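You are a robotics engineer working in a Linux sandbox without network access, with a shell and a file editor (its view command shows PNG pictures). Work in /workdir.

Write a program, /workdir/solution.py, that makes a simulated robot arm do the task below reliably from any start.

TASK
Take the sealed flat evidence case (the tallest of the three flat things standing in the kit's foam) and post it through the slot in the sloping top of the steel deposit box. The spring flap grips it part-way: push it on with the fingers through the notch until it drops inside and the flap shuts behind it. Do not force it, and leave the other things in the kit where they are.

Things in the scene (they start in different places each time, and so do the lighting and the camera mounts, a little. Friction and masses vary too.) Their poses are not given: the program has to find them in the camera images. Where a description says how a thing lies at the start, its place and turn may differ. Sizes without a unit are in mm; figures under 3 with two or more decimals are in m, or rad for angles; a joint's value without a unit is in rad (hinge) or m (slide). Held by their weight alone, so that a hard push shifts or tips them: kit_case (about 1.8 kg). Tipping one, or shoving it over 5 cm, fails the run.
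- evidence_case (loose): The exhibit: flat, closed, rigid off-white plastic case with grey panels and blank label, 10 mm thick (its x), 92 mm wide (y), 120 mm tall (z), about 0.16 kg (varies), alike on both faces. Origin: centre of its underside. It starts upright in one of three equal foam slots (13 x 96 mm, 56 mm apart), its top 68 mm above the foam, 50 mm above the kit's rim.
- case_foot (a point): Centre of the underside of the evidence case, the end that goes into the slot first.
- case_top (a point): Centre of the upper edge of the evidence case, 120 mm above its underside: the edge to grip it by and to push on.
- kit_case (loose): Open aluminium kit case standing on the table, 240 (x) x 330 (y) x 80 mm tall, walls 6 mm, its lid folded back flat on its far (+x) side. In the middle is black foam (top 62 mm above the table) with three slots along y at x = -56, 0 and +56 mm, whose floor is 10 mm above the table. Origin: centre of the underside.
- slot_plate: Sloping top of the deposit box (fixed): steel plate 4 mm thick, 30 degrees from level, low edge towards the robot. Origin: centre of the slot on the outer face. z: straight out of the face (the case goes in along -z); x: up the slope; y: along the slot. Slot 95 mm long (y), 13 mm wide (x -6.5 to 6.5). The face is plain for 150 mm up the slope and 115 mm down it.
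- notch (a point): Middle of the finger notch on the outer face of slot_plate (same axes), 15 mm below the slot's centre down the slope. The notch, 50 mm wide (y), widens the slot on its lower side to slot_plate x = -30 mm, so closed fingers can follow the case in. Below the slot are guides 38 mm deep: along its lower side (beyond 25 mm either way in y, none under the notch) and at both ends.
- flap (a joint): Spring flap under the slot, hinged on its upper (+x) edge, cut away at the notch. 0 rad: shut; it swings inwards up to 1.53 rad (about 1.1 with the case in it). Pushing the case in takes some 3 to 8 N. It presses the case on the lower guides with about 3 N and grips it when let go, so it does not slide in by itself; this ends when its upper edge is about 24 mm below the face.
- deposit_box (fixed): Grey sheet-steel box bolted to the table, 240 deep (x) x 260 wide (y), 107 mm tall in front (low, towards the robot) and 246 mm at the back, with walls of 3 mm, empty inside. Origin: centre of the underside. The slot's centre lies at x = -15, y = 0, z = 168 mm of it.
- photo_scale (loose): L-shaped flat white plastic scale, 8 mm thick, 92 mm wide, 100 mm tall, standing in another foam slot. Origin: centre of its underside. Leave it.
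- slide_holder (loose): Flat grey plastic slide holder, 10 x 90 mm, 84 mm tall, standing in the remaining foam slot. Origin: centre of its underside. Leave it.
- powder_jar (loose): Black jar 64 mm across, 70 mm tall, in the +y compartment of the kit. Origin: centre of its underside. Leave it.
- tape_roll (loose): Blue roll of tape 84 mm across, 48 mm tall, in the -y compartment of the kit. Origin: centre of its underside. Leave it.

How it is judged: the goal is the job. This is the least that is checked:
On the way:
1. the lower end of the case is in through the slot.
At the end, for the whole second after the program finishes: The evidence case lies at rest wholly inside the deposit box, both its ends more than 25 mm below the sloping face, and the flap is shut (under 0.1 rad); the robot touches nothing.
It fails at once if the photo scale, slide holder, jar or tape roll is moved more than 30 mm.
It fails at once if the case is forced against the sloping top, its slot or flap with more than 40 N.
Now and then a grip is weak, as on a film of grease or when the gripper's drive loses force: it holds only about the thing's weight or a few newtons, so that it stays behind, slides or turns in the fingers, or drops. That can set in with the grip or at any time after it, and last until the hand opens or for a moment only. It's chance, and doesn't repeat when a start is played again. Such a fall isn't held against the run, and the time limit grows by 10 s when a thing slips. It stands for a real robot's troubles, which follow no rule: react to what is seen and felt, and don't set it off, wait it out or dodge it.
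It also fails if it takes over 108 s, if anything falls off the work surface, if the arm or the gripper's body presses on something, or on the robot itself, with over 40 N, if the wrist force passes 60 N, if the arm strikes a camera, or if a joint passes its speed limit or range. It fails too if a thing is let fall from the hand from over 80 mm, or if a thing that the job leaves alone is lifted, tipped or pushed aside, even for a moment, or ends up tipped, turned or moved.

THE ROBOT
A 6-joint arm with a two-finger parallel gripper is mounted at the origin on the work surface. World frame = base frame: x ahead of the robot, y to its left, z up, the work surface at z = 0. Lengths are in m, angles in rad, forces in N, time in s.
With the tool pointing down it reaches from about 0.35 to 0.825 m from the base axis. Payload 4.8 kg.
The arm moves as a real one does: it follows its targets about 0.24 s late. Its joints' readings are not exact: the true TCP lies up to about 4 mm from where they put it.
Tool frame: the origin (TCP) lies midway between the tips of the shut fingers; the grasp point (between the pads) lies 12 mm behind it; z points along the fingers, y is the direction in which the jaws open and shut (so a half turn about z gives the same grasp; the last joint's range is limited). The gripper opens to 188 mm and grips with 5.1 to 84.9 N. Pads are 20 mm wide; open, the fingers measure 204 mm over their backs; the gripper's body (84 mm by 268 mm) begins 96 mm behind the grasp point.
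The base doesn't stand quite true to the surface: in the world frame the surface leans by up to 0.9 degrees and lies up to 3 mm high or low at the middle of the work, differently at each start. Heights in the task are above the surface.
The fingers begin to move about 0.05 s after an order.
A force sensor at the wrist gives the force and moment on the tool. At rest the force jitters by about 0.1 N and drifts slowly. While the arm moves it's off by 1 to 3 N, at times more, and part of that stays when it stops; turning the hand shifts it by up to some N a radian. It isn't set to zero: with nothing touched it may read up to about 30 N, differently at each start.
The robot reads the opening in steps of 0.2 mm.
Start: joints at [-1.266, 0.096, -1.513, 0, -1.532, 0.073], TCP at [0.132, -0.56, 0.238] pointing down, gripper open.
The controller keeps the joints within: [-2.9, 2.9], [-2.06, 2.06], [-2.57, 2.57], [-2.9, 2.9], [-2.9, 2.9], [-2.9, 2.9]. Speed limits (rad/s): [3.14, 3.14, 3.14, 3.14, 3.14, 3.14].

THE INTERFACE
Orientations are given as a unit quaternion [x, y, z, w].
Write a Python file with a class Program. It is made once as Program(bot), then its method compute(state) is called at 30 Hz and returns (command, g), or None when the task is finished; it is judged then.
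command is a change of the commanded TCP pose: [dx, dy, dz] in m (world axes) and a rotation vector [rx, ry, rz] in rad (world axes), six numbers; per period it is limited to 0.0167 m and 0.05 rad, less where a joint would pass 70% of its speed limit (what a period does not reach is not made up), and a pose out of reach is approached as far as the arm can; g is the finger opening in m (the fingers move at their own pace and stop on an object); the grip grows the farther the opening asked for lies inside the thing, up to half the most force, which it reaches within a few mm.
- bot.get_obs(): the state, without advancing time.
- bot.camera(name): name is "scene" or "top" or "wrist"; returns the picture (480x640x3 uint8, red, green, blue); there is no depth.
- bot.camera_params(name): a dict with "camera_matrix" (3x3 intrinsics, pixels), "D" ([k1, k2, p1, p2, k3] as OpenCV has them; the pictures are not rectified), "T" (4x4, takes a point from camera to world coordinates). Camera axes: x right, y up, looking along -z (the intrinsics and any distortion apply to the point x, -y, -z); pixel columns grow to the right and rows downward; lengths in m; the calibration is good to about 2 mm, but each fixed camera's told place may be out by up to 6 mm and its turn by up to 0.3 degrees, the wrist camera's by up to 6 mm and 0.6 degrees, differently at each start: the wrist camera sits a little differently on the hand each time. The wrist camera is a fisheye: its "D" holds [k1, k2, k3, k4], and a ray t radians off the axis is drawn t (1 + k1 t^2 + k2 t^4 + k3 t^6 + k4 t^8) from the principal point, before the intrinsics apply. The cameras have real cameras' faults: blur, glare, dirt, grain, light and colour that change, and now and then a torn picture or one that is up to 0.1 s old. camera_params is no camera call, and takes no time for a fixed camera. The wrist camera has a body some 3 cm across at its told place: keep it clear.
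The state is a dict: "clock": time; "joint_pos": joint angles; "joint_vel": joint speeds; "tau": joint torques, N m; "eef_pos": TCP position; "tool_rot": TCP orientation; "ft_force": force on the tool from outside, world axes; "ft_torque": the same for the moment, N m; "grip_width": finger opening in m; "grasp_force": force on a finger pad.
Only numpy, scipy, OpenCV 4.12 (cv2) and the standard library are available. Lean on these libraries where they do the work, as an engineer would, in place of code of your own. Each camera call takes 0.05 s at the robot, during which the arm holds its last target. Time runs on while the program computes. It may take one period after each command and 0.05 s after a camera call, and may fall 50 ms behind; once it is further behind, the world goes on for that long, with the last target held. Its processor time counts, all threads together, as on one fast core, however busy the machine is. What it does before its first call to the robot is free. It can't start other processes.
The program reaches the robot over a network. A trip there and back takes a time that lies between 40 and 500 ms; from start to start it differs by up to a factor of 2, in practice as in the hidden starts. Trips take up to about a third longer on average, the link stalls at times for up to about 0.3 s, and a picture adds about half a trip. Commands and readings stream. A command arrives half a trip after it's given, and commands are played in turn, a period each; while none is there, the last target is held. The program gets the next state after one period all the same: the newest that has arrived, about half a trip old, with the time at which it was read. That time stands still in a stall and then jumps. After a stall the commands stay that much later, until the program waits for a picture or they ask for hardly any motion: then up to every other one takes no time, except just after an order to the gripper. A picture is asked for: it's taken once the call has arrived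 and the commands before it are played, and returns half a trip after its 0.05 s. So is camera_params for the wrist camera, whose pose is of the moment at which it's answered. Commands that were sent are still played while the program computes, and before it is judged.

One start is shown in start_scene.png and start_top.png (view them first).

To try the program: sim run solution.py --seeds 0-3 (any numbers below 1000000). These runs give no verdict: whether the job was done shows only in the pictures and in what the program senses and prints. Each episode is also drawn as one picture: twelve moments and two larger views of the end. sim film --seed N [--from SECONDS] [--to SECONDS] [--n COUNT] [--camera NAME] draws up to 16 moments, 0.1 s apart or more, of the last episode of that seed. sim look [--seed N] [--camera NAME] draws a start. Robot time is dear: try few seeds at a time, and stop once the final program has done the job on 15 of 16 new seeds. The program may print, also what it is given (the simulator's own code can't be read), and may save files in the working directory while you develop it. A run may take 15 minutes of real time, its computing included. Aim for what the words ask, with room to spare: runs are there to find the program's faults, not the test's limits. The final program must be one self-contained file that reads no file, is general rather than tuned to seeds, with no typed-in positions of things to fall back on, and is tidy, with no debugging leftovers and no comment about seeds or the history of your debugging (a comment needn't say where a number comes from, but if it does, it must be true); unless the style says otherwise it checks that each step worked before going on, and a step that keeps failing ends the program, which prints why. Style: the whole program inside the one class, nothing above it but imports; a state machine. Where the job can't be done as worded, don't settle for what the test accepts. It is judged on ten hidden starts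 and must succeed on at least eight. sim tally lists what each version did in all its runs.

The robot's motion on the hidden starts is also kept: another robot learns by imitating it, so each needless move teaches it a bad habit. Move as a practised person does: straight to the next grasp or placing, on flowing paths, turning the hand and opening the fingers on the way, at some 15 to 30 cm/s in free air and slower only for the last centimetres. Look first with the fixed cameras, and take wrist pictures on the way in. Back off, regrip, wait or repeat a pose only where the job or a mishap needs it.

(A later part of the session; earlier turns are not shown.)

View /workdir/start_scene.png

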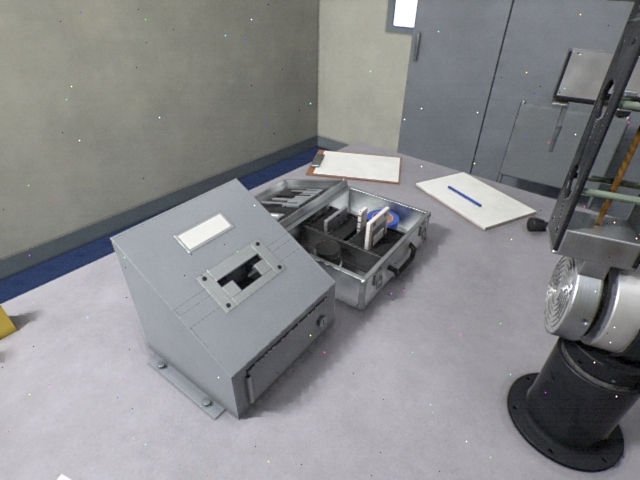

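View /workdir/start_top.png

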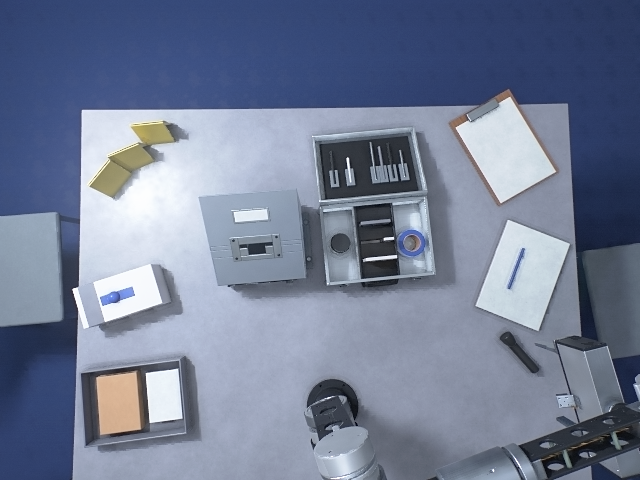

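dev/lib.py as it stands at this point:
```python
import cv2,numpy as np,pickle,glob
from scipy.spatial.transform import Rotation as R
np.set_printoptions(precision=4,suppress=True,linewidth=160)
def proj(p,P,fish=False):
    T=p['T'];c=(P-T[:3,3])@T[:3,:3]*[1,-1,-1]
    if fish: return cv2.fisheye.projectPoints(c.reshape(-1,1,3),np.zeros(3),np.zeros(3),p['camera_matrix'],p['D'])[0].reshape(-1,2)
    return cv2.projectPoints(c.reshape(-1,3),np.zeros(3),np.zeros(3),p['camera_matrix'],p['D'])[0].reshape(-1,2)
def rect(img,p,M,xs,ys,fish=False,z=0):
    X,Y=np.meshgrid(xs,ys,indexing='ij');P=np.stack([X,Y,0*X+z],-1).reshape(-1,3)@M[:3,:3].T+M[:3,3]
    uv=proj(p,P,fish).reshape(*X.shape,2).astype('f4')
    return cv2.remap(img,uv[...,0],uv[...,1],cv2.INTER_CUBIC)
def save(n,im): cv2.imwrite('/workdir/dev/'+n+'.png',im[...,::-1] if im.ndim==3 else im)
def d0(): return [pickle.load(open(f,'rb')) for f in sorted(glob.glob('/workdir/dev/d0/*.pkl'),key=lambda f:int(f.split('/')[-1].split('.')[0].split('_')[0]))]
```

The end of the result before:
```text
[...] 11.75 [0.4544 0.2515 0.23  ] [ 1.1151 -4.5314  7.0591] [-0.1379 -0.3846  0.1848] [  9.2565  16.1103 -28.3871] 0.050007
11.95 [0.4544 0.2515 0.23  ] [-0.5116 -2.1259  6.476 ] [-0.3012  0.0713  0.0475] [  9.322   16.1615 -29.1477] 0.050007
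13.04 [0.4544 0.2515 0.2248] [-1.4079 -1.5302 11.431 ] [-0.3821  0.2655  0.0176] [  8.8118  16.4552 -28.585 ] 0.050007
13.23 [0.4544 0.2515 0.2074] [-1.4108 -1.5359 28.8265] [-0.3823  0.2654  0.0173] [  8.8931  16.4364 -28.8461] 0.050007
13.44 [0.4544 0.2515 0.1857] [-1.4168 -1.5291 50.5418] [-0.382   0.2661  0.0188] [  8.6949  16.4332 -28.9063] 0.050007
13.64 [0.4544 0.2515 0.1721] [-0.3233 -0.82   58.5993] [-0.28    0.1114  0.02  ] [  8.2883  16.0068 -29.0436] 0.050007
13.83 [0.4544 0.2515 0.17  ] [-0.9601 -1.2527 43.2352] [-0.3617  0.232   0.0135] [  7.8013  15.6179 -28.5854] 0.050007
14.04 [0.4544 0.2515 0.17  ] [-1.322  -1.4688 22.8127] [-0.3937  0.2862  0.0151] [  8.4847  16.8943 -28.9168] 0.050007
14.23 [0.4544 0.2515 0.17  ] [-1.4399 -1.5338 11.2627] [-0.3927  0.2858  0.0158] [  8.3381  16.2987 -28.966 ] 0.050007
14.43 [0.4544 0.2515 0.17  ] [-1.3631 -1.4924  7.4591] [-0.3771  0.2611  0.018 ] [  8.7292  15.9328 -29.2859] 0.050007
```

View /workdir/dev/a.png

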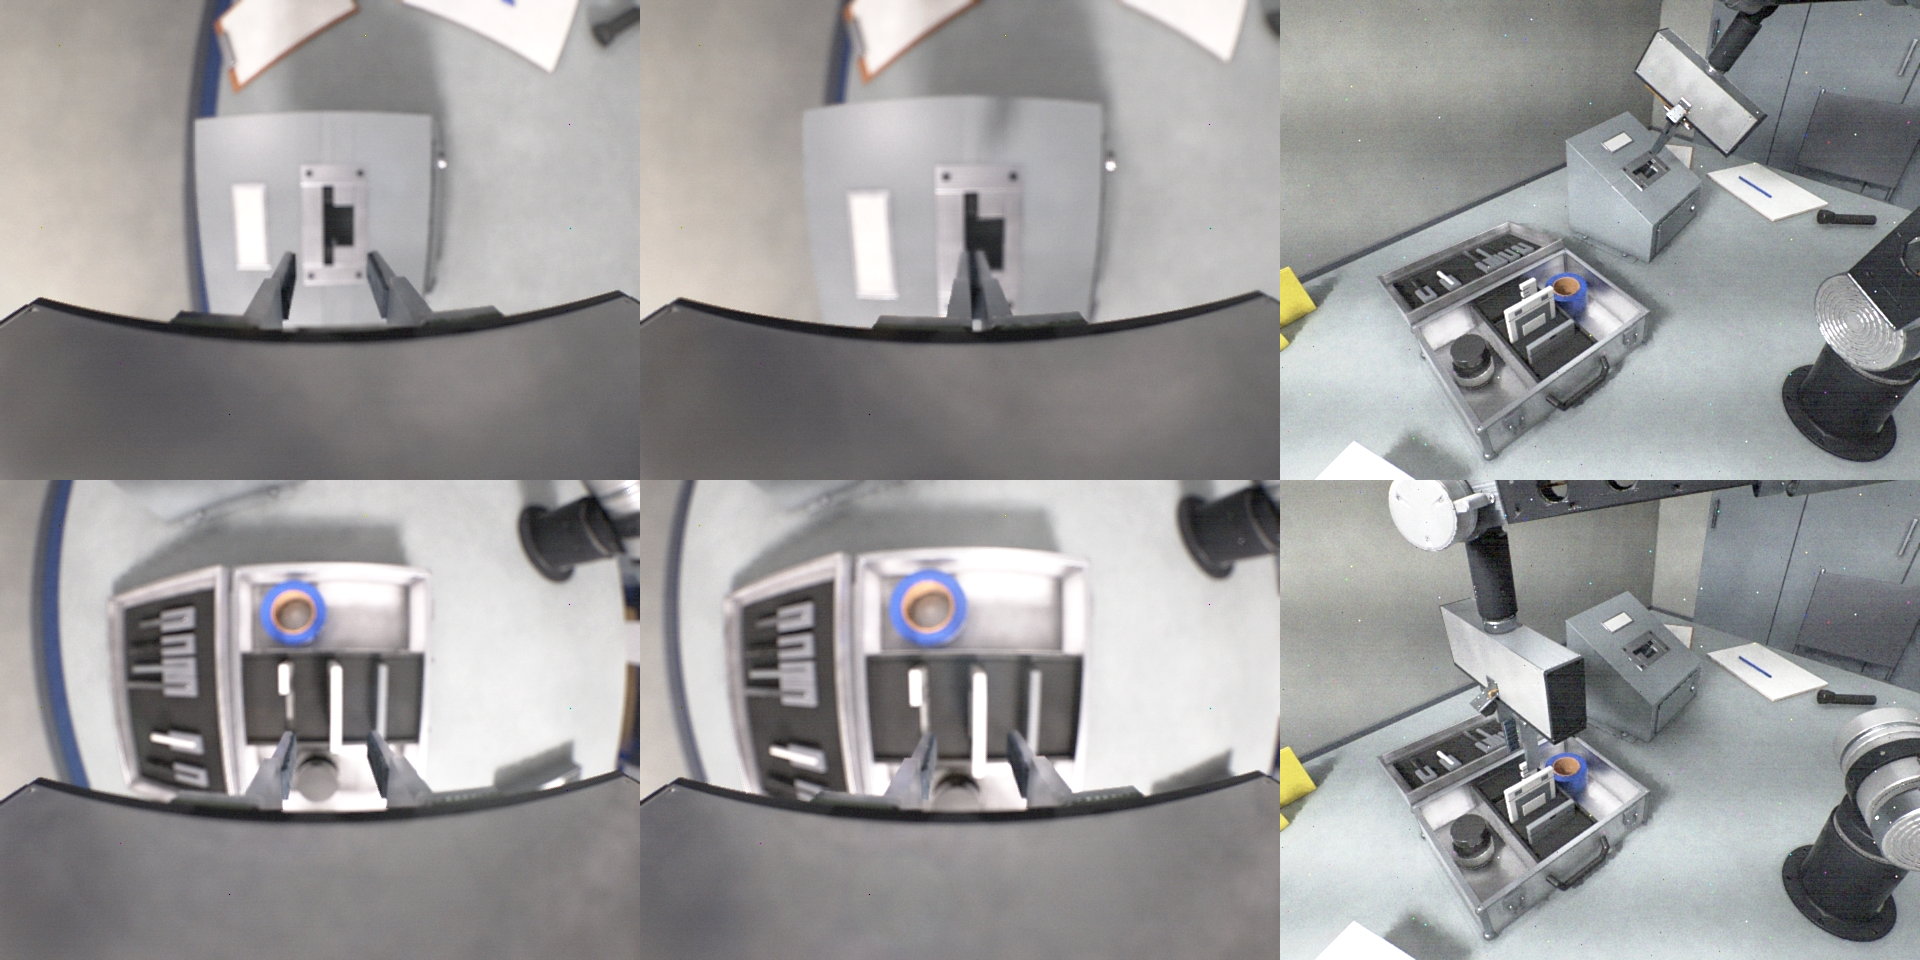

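```bash
cd /workdir/dev; python3 -c "
from lib import *
L,P=pickle.load(open('p1.pkl','rb'))
z=lambda k:cv2.resize(P[k][0][150:345,220:440],None,fx=4.4,fy=4.4,interpolation=cv2.INTER_CUBIC)
save('a',np.vstack([np.hstack([z('b130'),z('b50')]),np.hstack([z('k100'),z('k40')])]))
for d in d0(): s=d['st'];print(s['eef_pos'],s['tool_rot'],s['joint_pos'])
D=d0()
save('b',np.hstack([cv2.resize(D[i]['scene'][0][170:330,130:330],None,fx=4.5,fy=4.5,interpolation=cv2.INTER_CUBIC) for i in(1,6)]))
"
```

View /workdir/dev/a.png

View /workdir/dev/b.png

```text
[ 0.1335 -0.5581  0.2322] [ 0.784  -0.6207 -0.0016 -0.0038] [-1.2658  0.1009 -1.5195  0.0045 -1.5281  0.0733]
[ 0.1353 -0.5575  0.2322] [ 0.785  -0.6195 -0.0018 -0.0039] [-1.2624  0.1009 -1.5195  0.0043 -1.5285  0.0736]
[ 0.1321 -0.5607  0.2353] [ 0.7829 -0.6221  0.0007 -0.0024] [-1.2697  0.1013 -1.5133  0.0046 -1.5286  0.073 ]
[ 0.1345 -0.56    0.2353] [ 0.7842 -0.6205  0.0005 -0.0024] [-1.2653  0.1013 -1.5133  0.0046 -1.5289  0.0734]
[ 0.1313 -0.5585  0.2322] [ 0.7829 -0.6222 -0.0017 -0.0038] [-1.2697  0.1009 -1.5195  0.0043 -1.5282  0.0731]
[ 0.1338 -0.5579  0.2323] [ 0.7842 -0.6205 -0.0017 -0.0039] [-1.2653  0.1009 -1.5194  0.0044 -1.5285  0.0733]
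[ 0.1353 -0.5575  0.2323] [ 0.785  -0.6195 -0.0018 -0.0038] [-1.2624  0.1009 -1.5194  0.0044 -1.5285  0.0735]
[ 0.1313 -0.5584  0.2323] [ 0.7829 -0.6222 -0.0018 -0.0039] [-1.2697  0.1009 -1.5194  0.0045 -1.5286  0.0731]
[ 0.1322 -0.5584  0.2322] [ 0.7833 -0.6216 -0.0016 -0.0038] [-1.2683  0.1009 -1.5195  0.0045 -1.5281  0.0732]
[ 0.1312 -0.5584  0.2323] [ 0.7829 -0.6222 -0.0018 -0.0039] [-1.2697  0.1009 -1.5194  0.0044 -1.5286  0.0732]
[ 0.1317 -0.5584  0.2323] [ 0.7831 -0.6219 -0.0018 -0.0039] [-1.2689  0.1009 -1.5194  0.0045 -1.5286  0.0731]
[ 0.1335 -0.558   0.2322] [ 0.784  -0.6207 -0.0018 -0.0039] [-1.2658  0.101  -1.5194  0.0045 -1.5286  0.0733]
```

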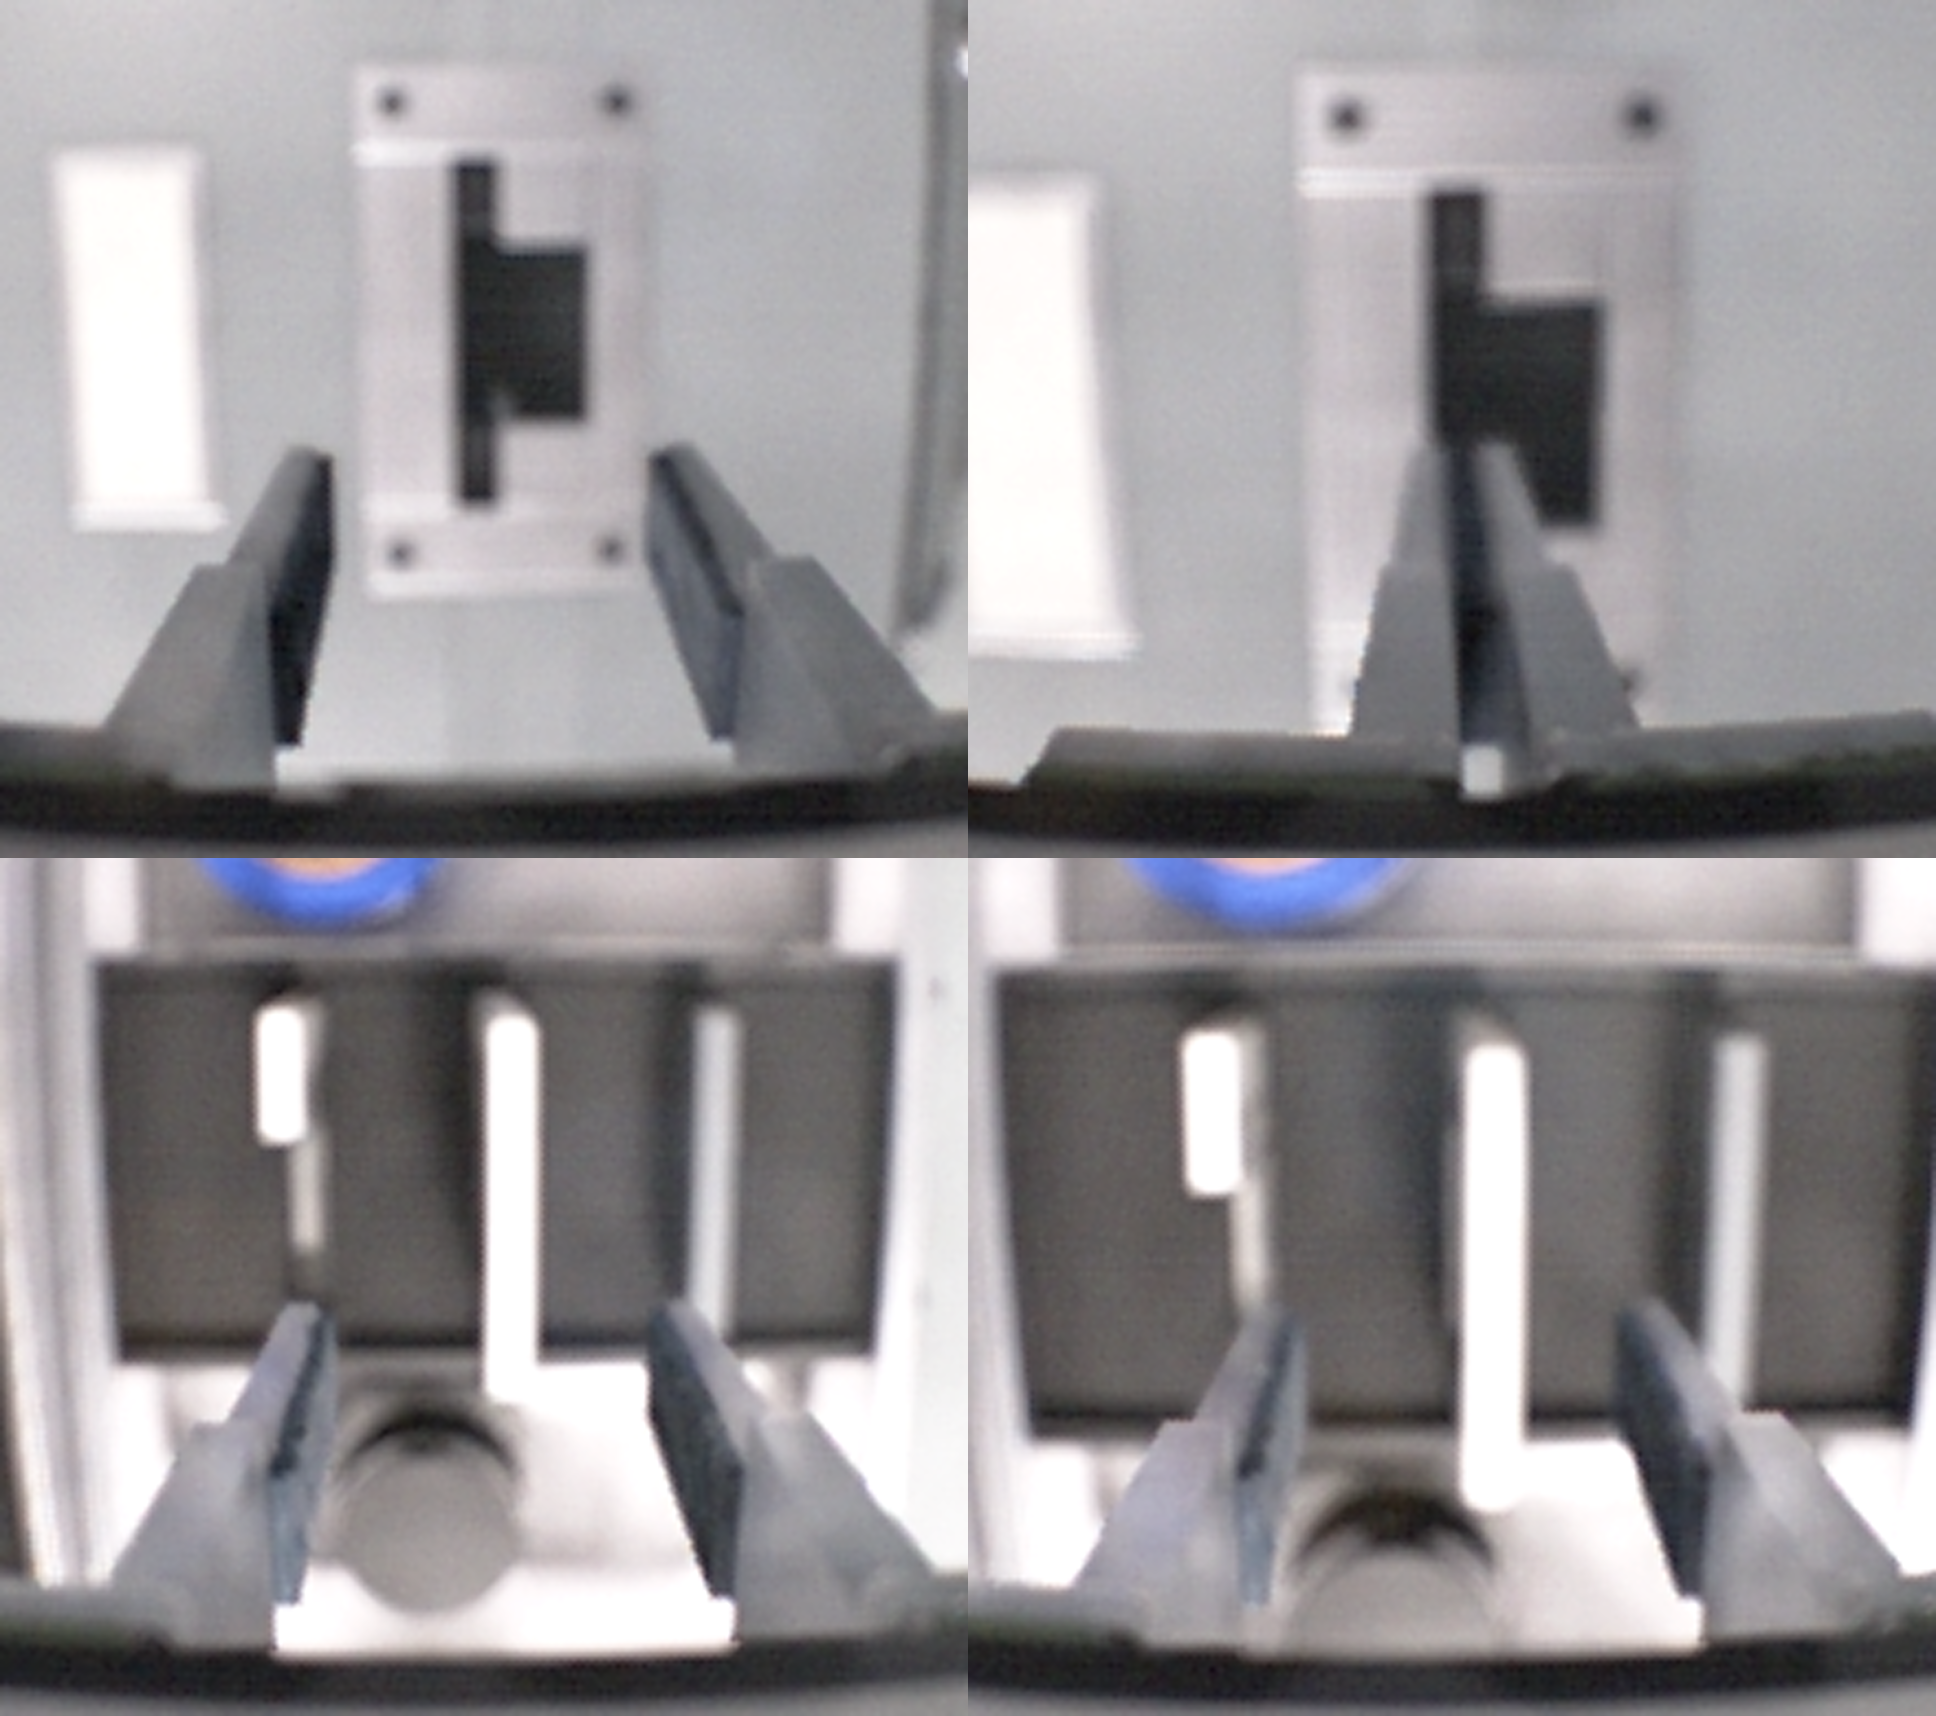

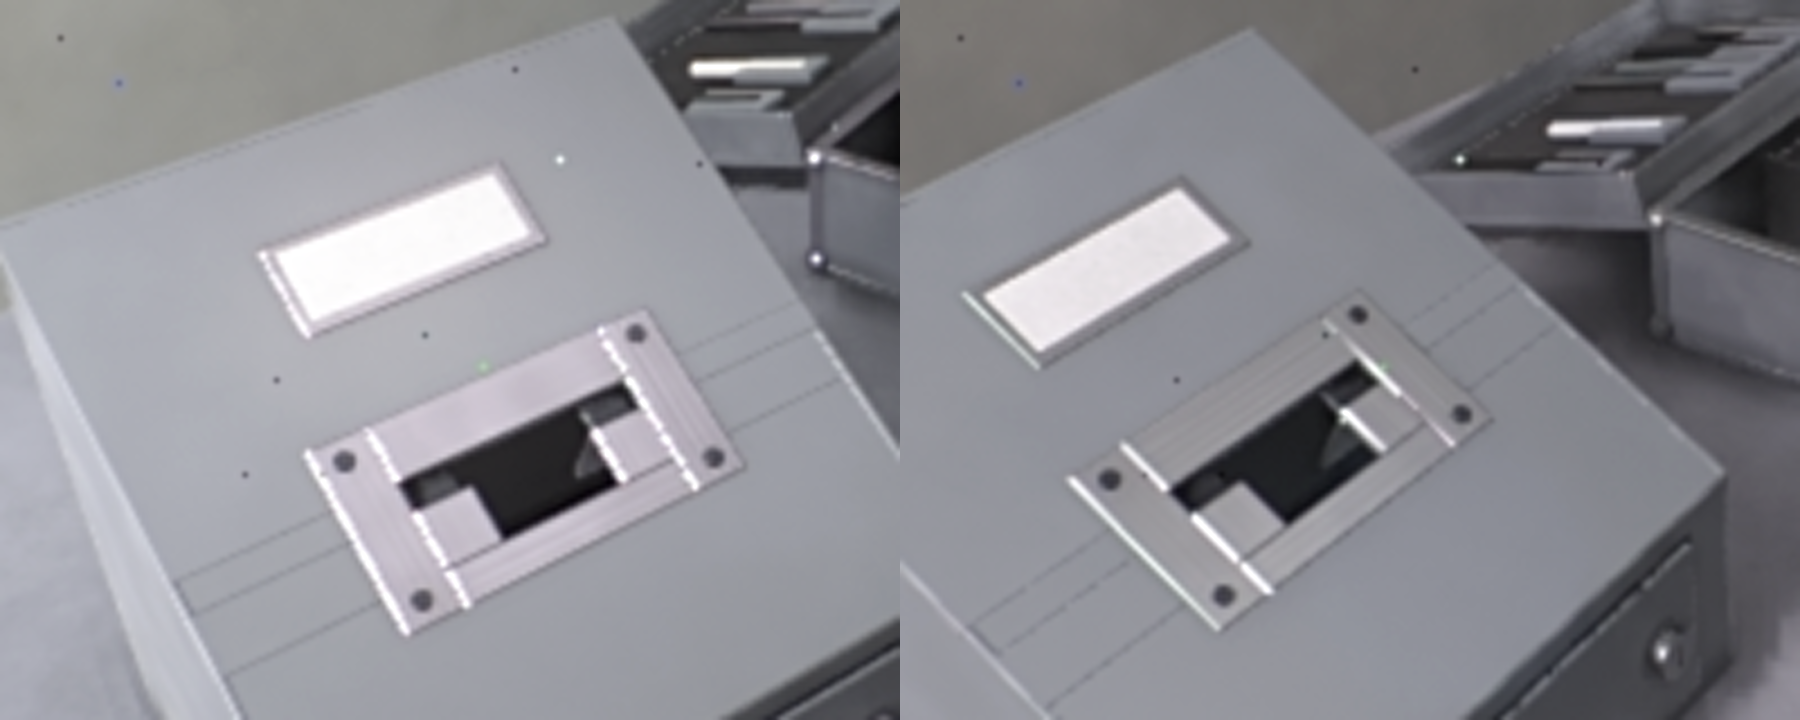

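```bash
cd /workdir/dev; cat > coarse.py <<'E'
from lib import *
import time
from scipy.optimize import least_squares
def pose(p,r): M=np.eye(4);M[:3,:3]=r.as_matrix();M[:3,3]=p;return M
KIT=[(-.12,.12,-.165,.165,.8),(-.114,.114,-.056,.056,.1),(.125,.36,-.165,.165,.7),(.145,.345,-.145,.145,.15)]
BOX=[(-.10,.13,-.125,.125,.5),(.068,.102,-.05,.05,1),(-.006,.006,-.047,.047,.1),(-.026,0,-.025,.025,.0)]
def coarse(img,p,patches,z):
    s=.004;xs=np.arange(.1,1.2,s);ys=np.arange(-.75,.75,s)
    g=cv2.GaussianBlur(cv2.cvtColor(img,cv2.COLOR_RGB2GRAY).astype('f4'),(0,0),.8)
    m=rect(g,p,np.eye(4),xs,ys,z=z)
    best=[]
    for yaw in np.radians(np.arange(-44,45,4)):
        r=R.from_euler('z',yaw).as_matrix()[:2,:2]
        pol=[np.array([[a,c],[b,c],[b,d],[a,d]])@r.T/s for a,b,c,d,v in patches]
        lo=np.floor(np.vstack(pol).min(0));hi=np.ceil(np.vstack(pol).max(0))
        t=np.zeros((hi-lo+1).astype(int),'f4');k=np.zeros(t.shape,'f4')
        for q,pa in zip(pol,patches):
            q=np.round((q-lo)[:,::-1]*16).astype('i4');cv2.fillConvexPoly(t,q,pa[4],8,4);cv2.fillConvexPoly(k,q,1,8,4)
        c=np.nan_to_num(cv2.matchTemplate(m,t,cv2.TM_CCOEFF_NORMED,mask=k),nan=0,posinf=0,neginf=0);c[c>1]=0
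        _,v,_,(j,i)=cv2.minMaxLoc(c);best.append((v,xs[0]+(i-lo[0])*s,ys[0]+(j-lo[1])*s,yaw))
    return np.array(max(best))
if __name__=='__main__':
  out=[];A=[];B=[]
  for d in d0():
    t=time.time();k=coarse(*d['top'],KIT,.062);b=coarse(*d['top'],BOX,.18);print(k,b,time.time()-t)
    A.append(rect(*d['top'],pose([k[1],k[2],.062],R.from_euler('z',k[3])),np.arange(.4,-.16,-.001),np.arange(.2,-.2,-.001)))
    B.append(rect(*d['top'],pose([b[1],b[2],.168],R.from_euler('ZY',[b[3],-np.pi/6])),np.arange(.2,-.16,-.001),np.arange(.2,-.2,-.001)))
  save('a',np.vstack([np.hstack(A[:6]),np.hstack(A[6:]),np.hstack(B[:6]),np.hstack(B[6:])]))
E
python3 coarse.py
```

View /workdir/dev/a.png

```text
[ 0.6834  0.448   0.25   -0.0698] [ 0.7799  0.568  -0.206   0.0698] 0.9966177940368652
[ 0.6009  0.56   -0.298   0.2094] [ 0.7266  0.48    0.206  -0.1396] 0.8956508636474609
[ 0.6316  0.548   0.15   -0.1396] [ 0.7611  0.544  -0.226  -0.2094] 0.975562572479248
[ 0.6145  0.492   0.214  -0.1396] [ 0.7421  0.556  -0.206  -0.2793] 0.8707475662231445
[ 0.6036  0.792   0.558  -0.1396] [0.8207 0.508  0.254  0.    ] 0.8812158107757568
[ 0.6285  0.532  -0.218  -0.3491] [ 0.704   0.532   0.238  -0.2094] 1.0279436111450195
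[ 0.6329  0.552  -0.242   0.2094] [0.7375 0.516  0.238  0.2793] 0.8939104080200195
[0.6644 0.46   0.274  0.    ] [ 0.7815  0.576  -0.214  -0.1396] 1.104428768157959
[ 0.665   0.424   0.25   -0.2094] [ 0.8331  0.568  -0.23   -0.1396] 0.9996480941772461
[ 0.6229  0.556  -0.17    0.2094] [0.6809 0.544  0.214  0.2793] 0.9873082637786865
[ 0.6838  0.548   0.19   -0.1396] [ 0.7802  0.544  -0.246   0.1396] 1.0596351623535156
[ 0.5916  0.492   0.31   -0.5585] [ 0.6054  0.512  -0.198  -0.2094] 0.9121308326721191
```

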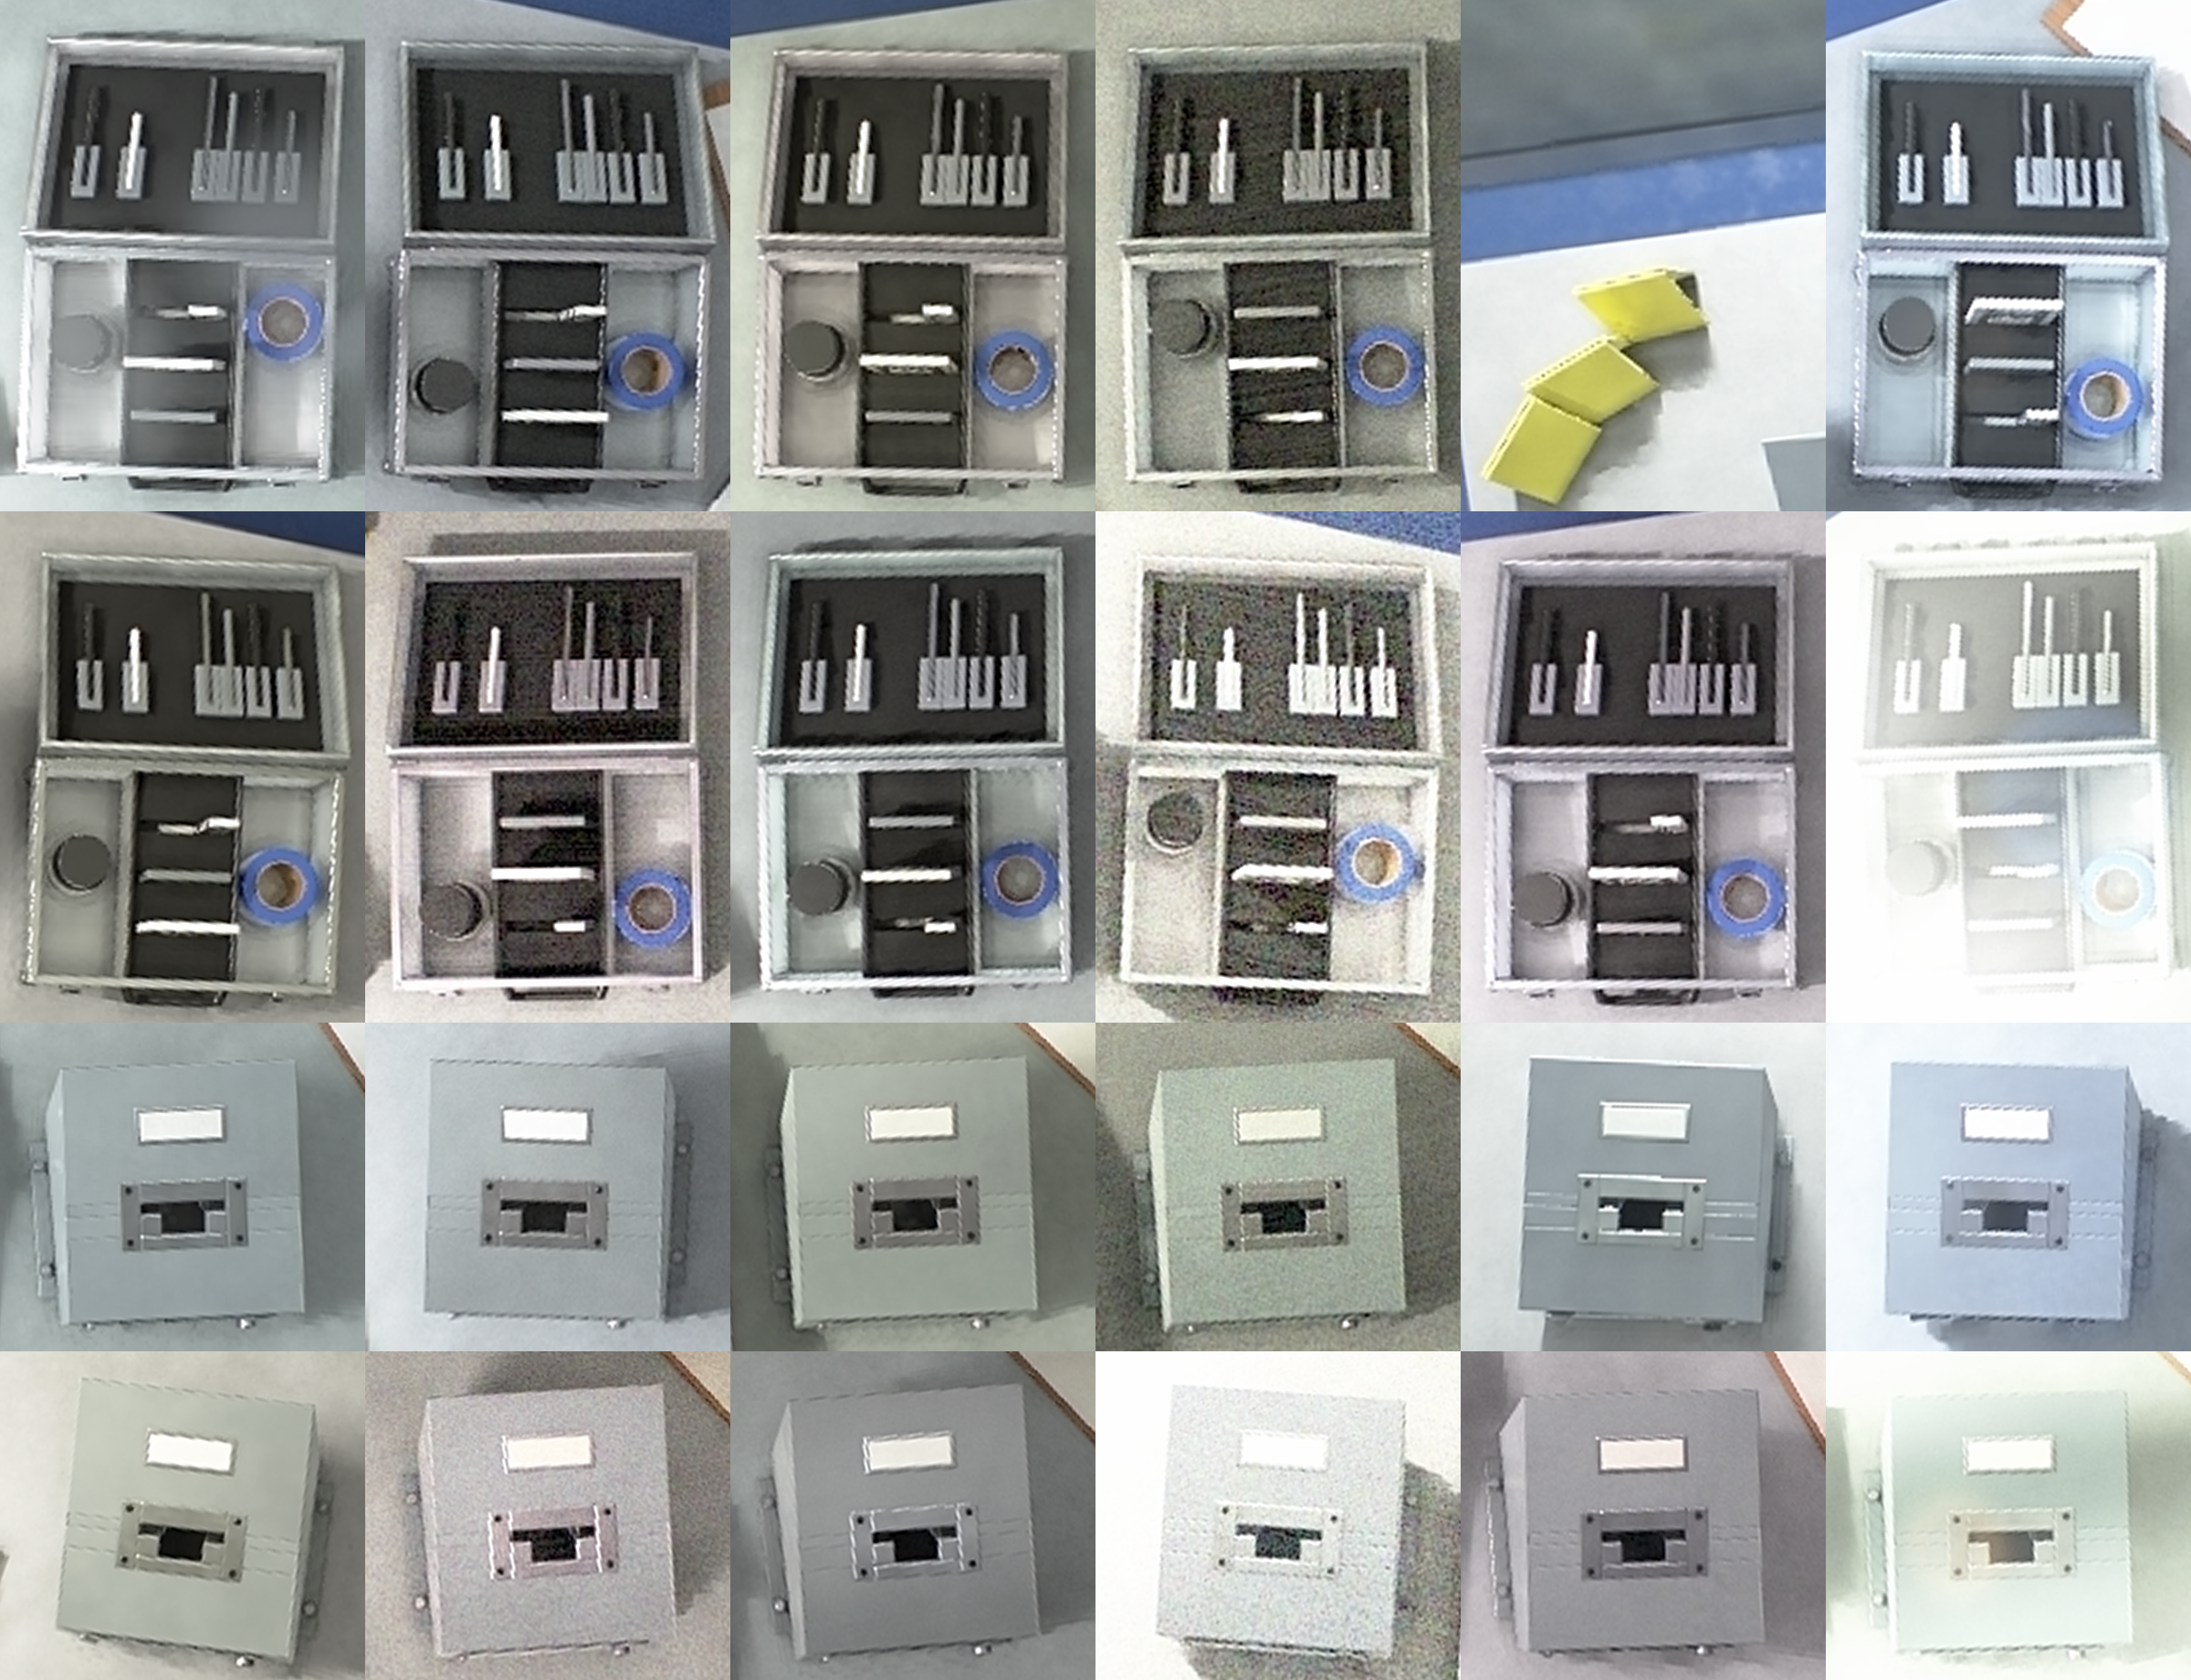

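```bash
cd /workdir/dev; cat > m1.py <<'E'
from coarse import *
L,P=pickle.load(open('p1.pkl','rb'))
c=lambda x,y,ox=0,oy=0:[(x-ox+.5)/4.4-.5+220,(y-oy+.5)/4.4-.5+150]
# b130: opening corners + face corners
im,p,s,_=P['b130']
uv=np.array([c(450,158),c(498,158),c(498,245),c(590,245),c(590,420),c(498,420),c(498,503),c(458,503),[195.5,119],[431,115]])
X=np.array([[6.5,-47.5],[-6.5,-47.5],[-6.5,-25],[-30,-25],[-30,25],[-6.5,25],[-6.5,47.5],[6.5,47.5],[155.9,-130],[-121.2,-130]])/1e3
X=np.c_[X,np.zeros(len(X))]
M=lambda q:pose(q[:3],R.from_euler('ZYX',[q[3],-np.pi/6+q[4],q[5]]))
f=lambda q:np.r_[(proj(p,X@M(q)[:3,:3].T+q[:3],True)-uv).ravel(),q[4:]/.01]
r=least_squares(f,[.565,-.207,.168,.1,0,0]);print(r.x,r.fun)
a=rect(im,p,M(r.x),np.arange(.17,-.14,-.00025),np.arange(.14,-.14,-.00025),True)
def grid(a,x0,y0,s):
    a=a.copy()
    for x in np.arange(-.2,.4,.01):
        for y in np.arange(-.2,.2,.01):
            cv2.circle(a,(int(round((y0-y)/s)),int(round((x0-x)/s))),3 if abs(x*100%5)<.01 and abs(y*100%5)<.01 else 1,(255,0,0),-1)
    cv2.circle(a,(int(y0/s),int(x0/s)),6,(0,255,0),1)
    return a
save('a',grid(a,.17,.14,.00025))
d=d0()[0];save('b',cv2.resize(d['wrist'][0][220:360],None,fx=3,fy=3,interpolation=cv2.INTER_CUBIC))
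w=d['wrist'][0];save('c',np.hstack([cv2.resize(w[235:345,a:a+130],None,fx=7,fy=7,interpolation=cv2.INTER_CUBIC) for a in(90,440)]))
E
python3 m1.py
```

View /workdir/dev/a.png

View /workdir/dev/c.png

```text
[ 0.5653 -0.2014  0.1689  0.1123  0.0007 -0.0085] [-0.1682 -1.0693  0.4728 -1.1382  0.514  -1.1944  0.1725 -1.2806 -0.4811  1.0364  0.5038  1.258   0.4588  0.3682 -1.3237  0.4674  0.1427  0.7828 -0.3584
  1.1532  0.0662 -0.8457]
```

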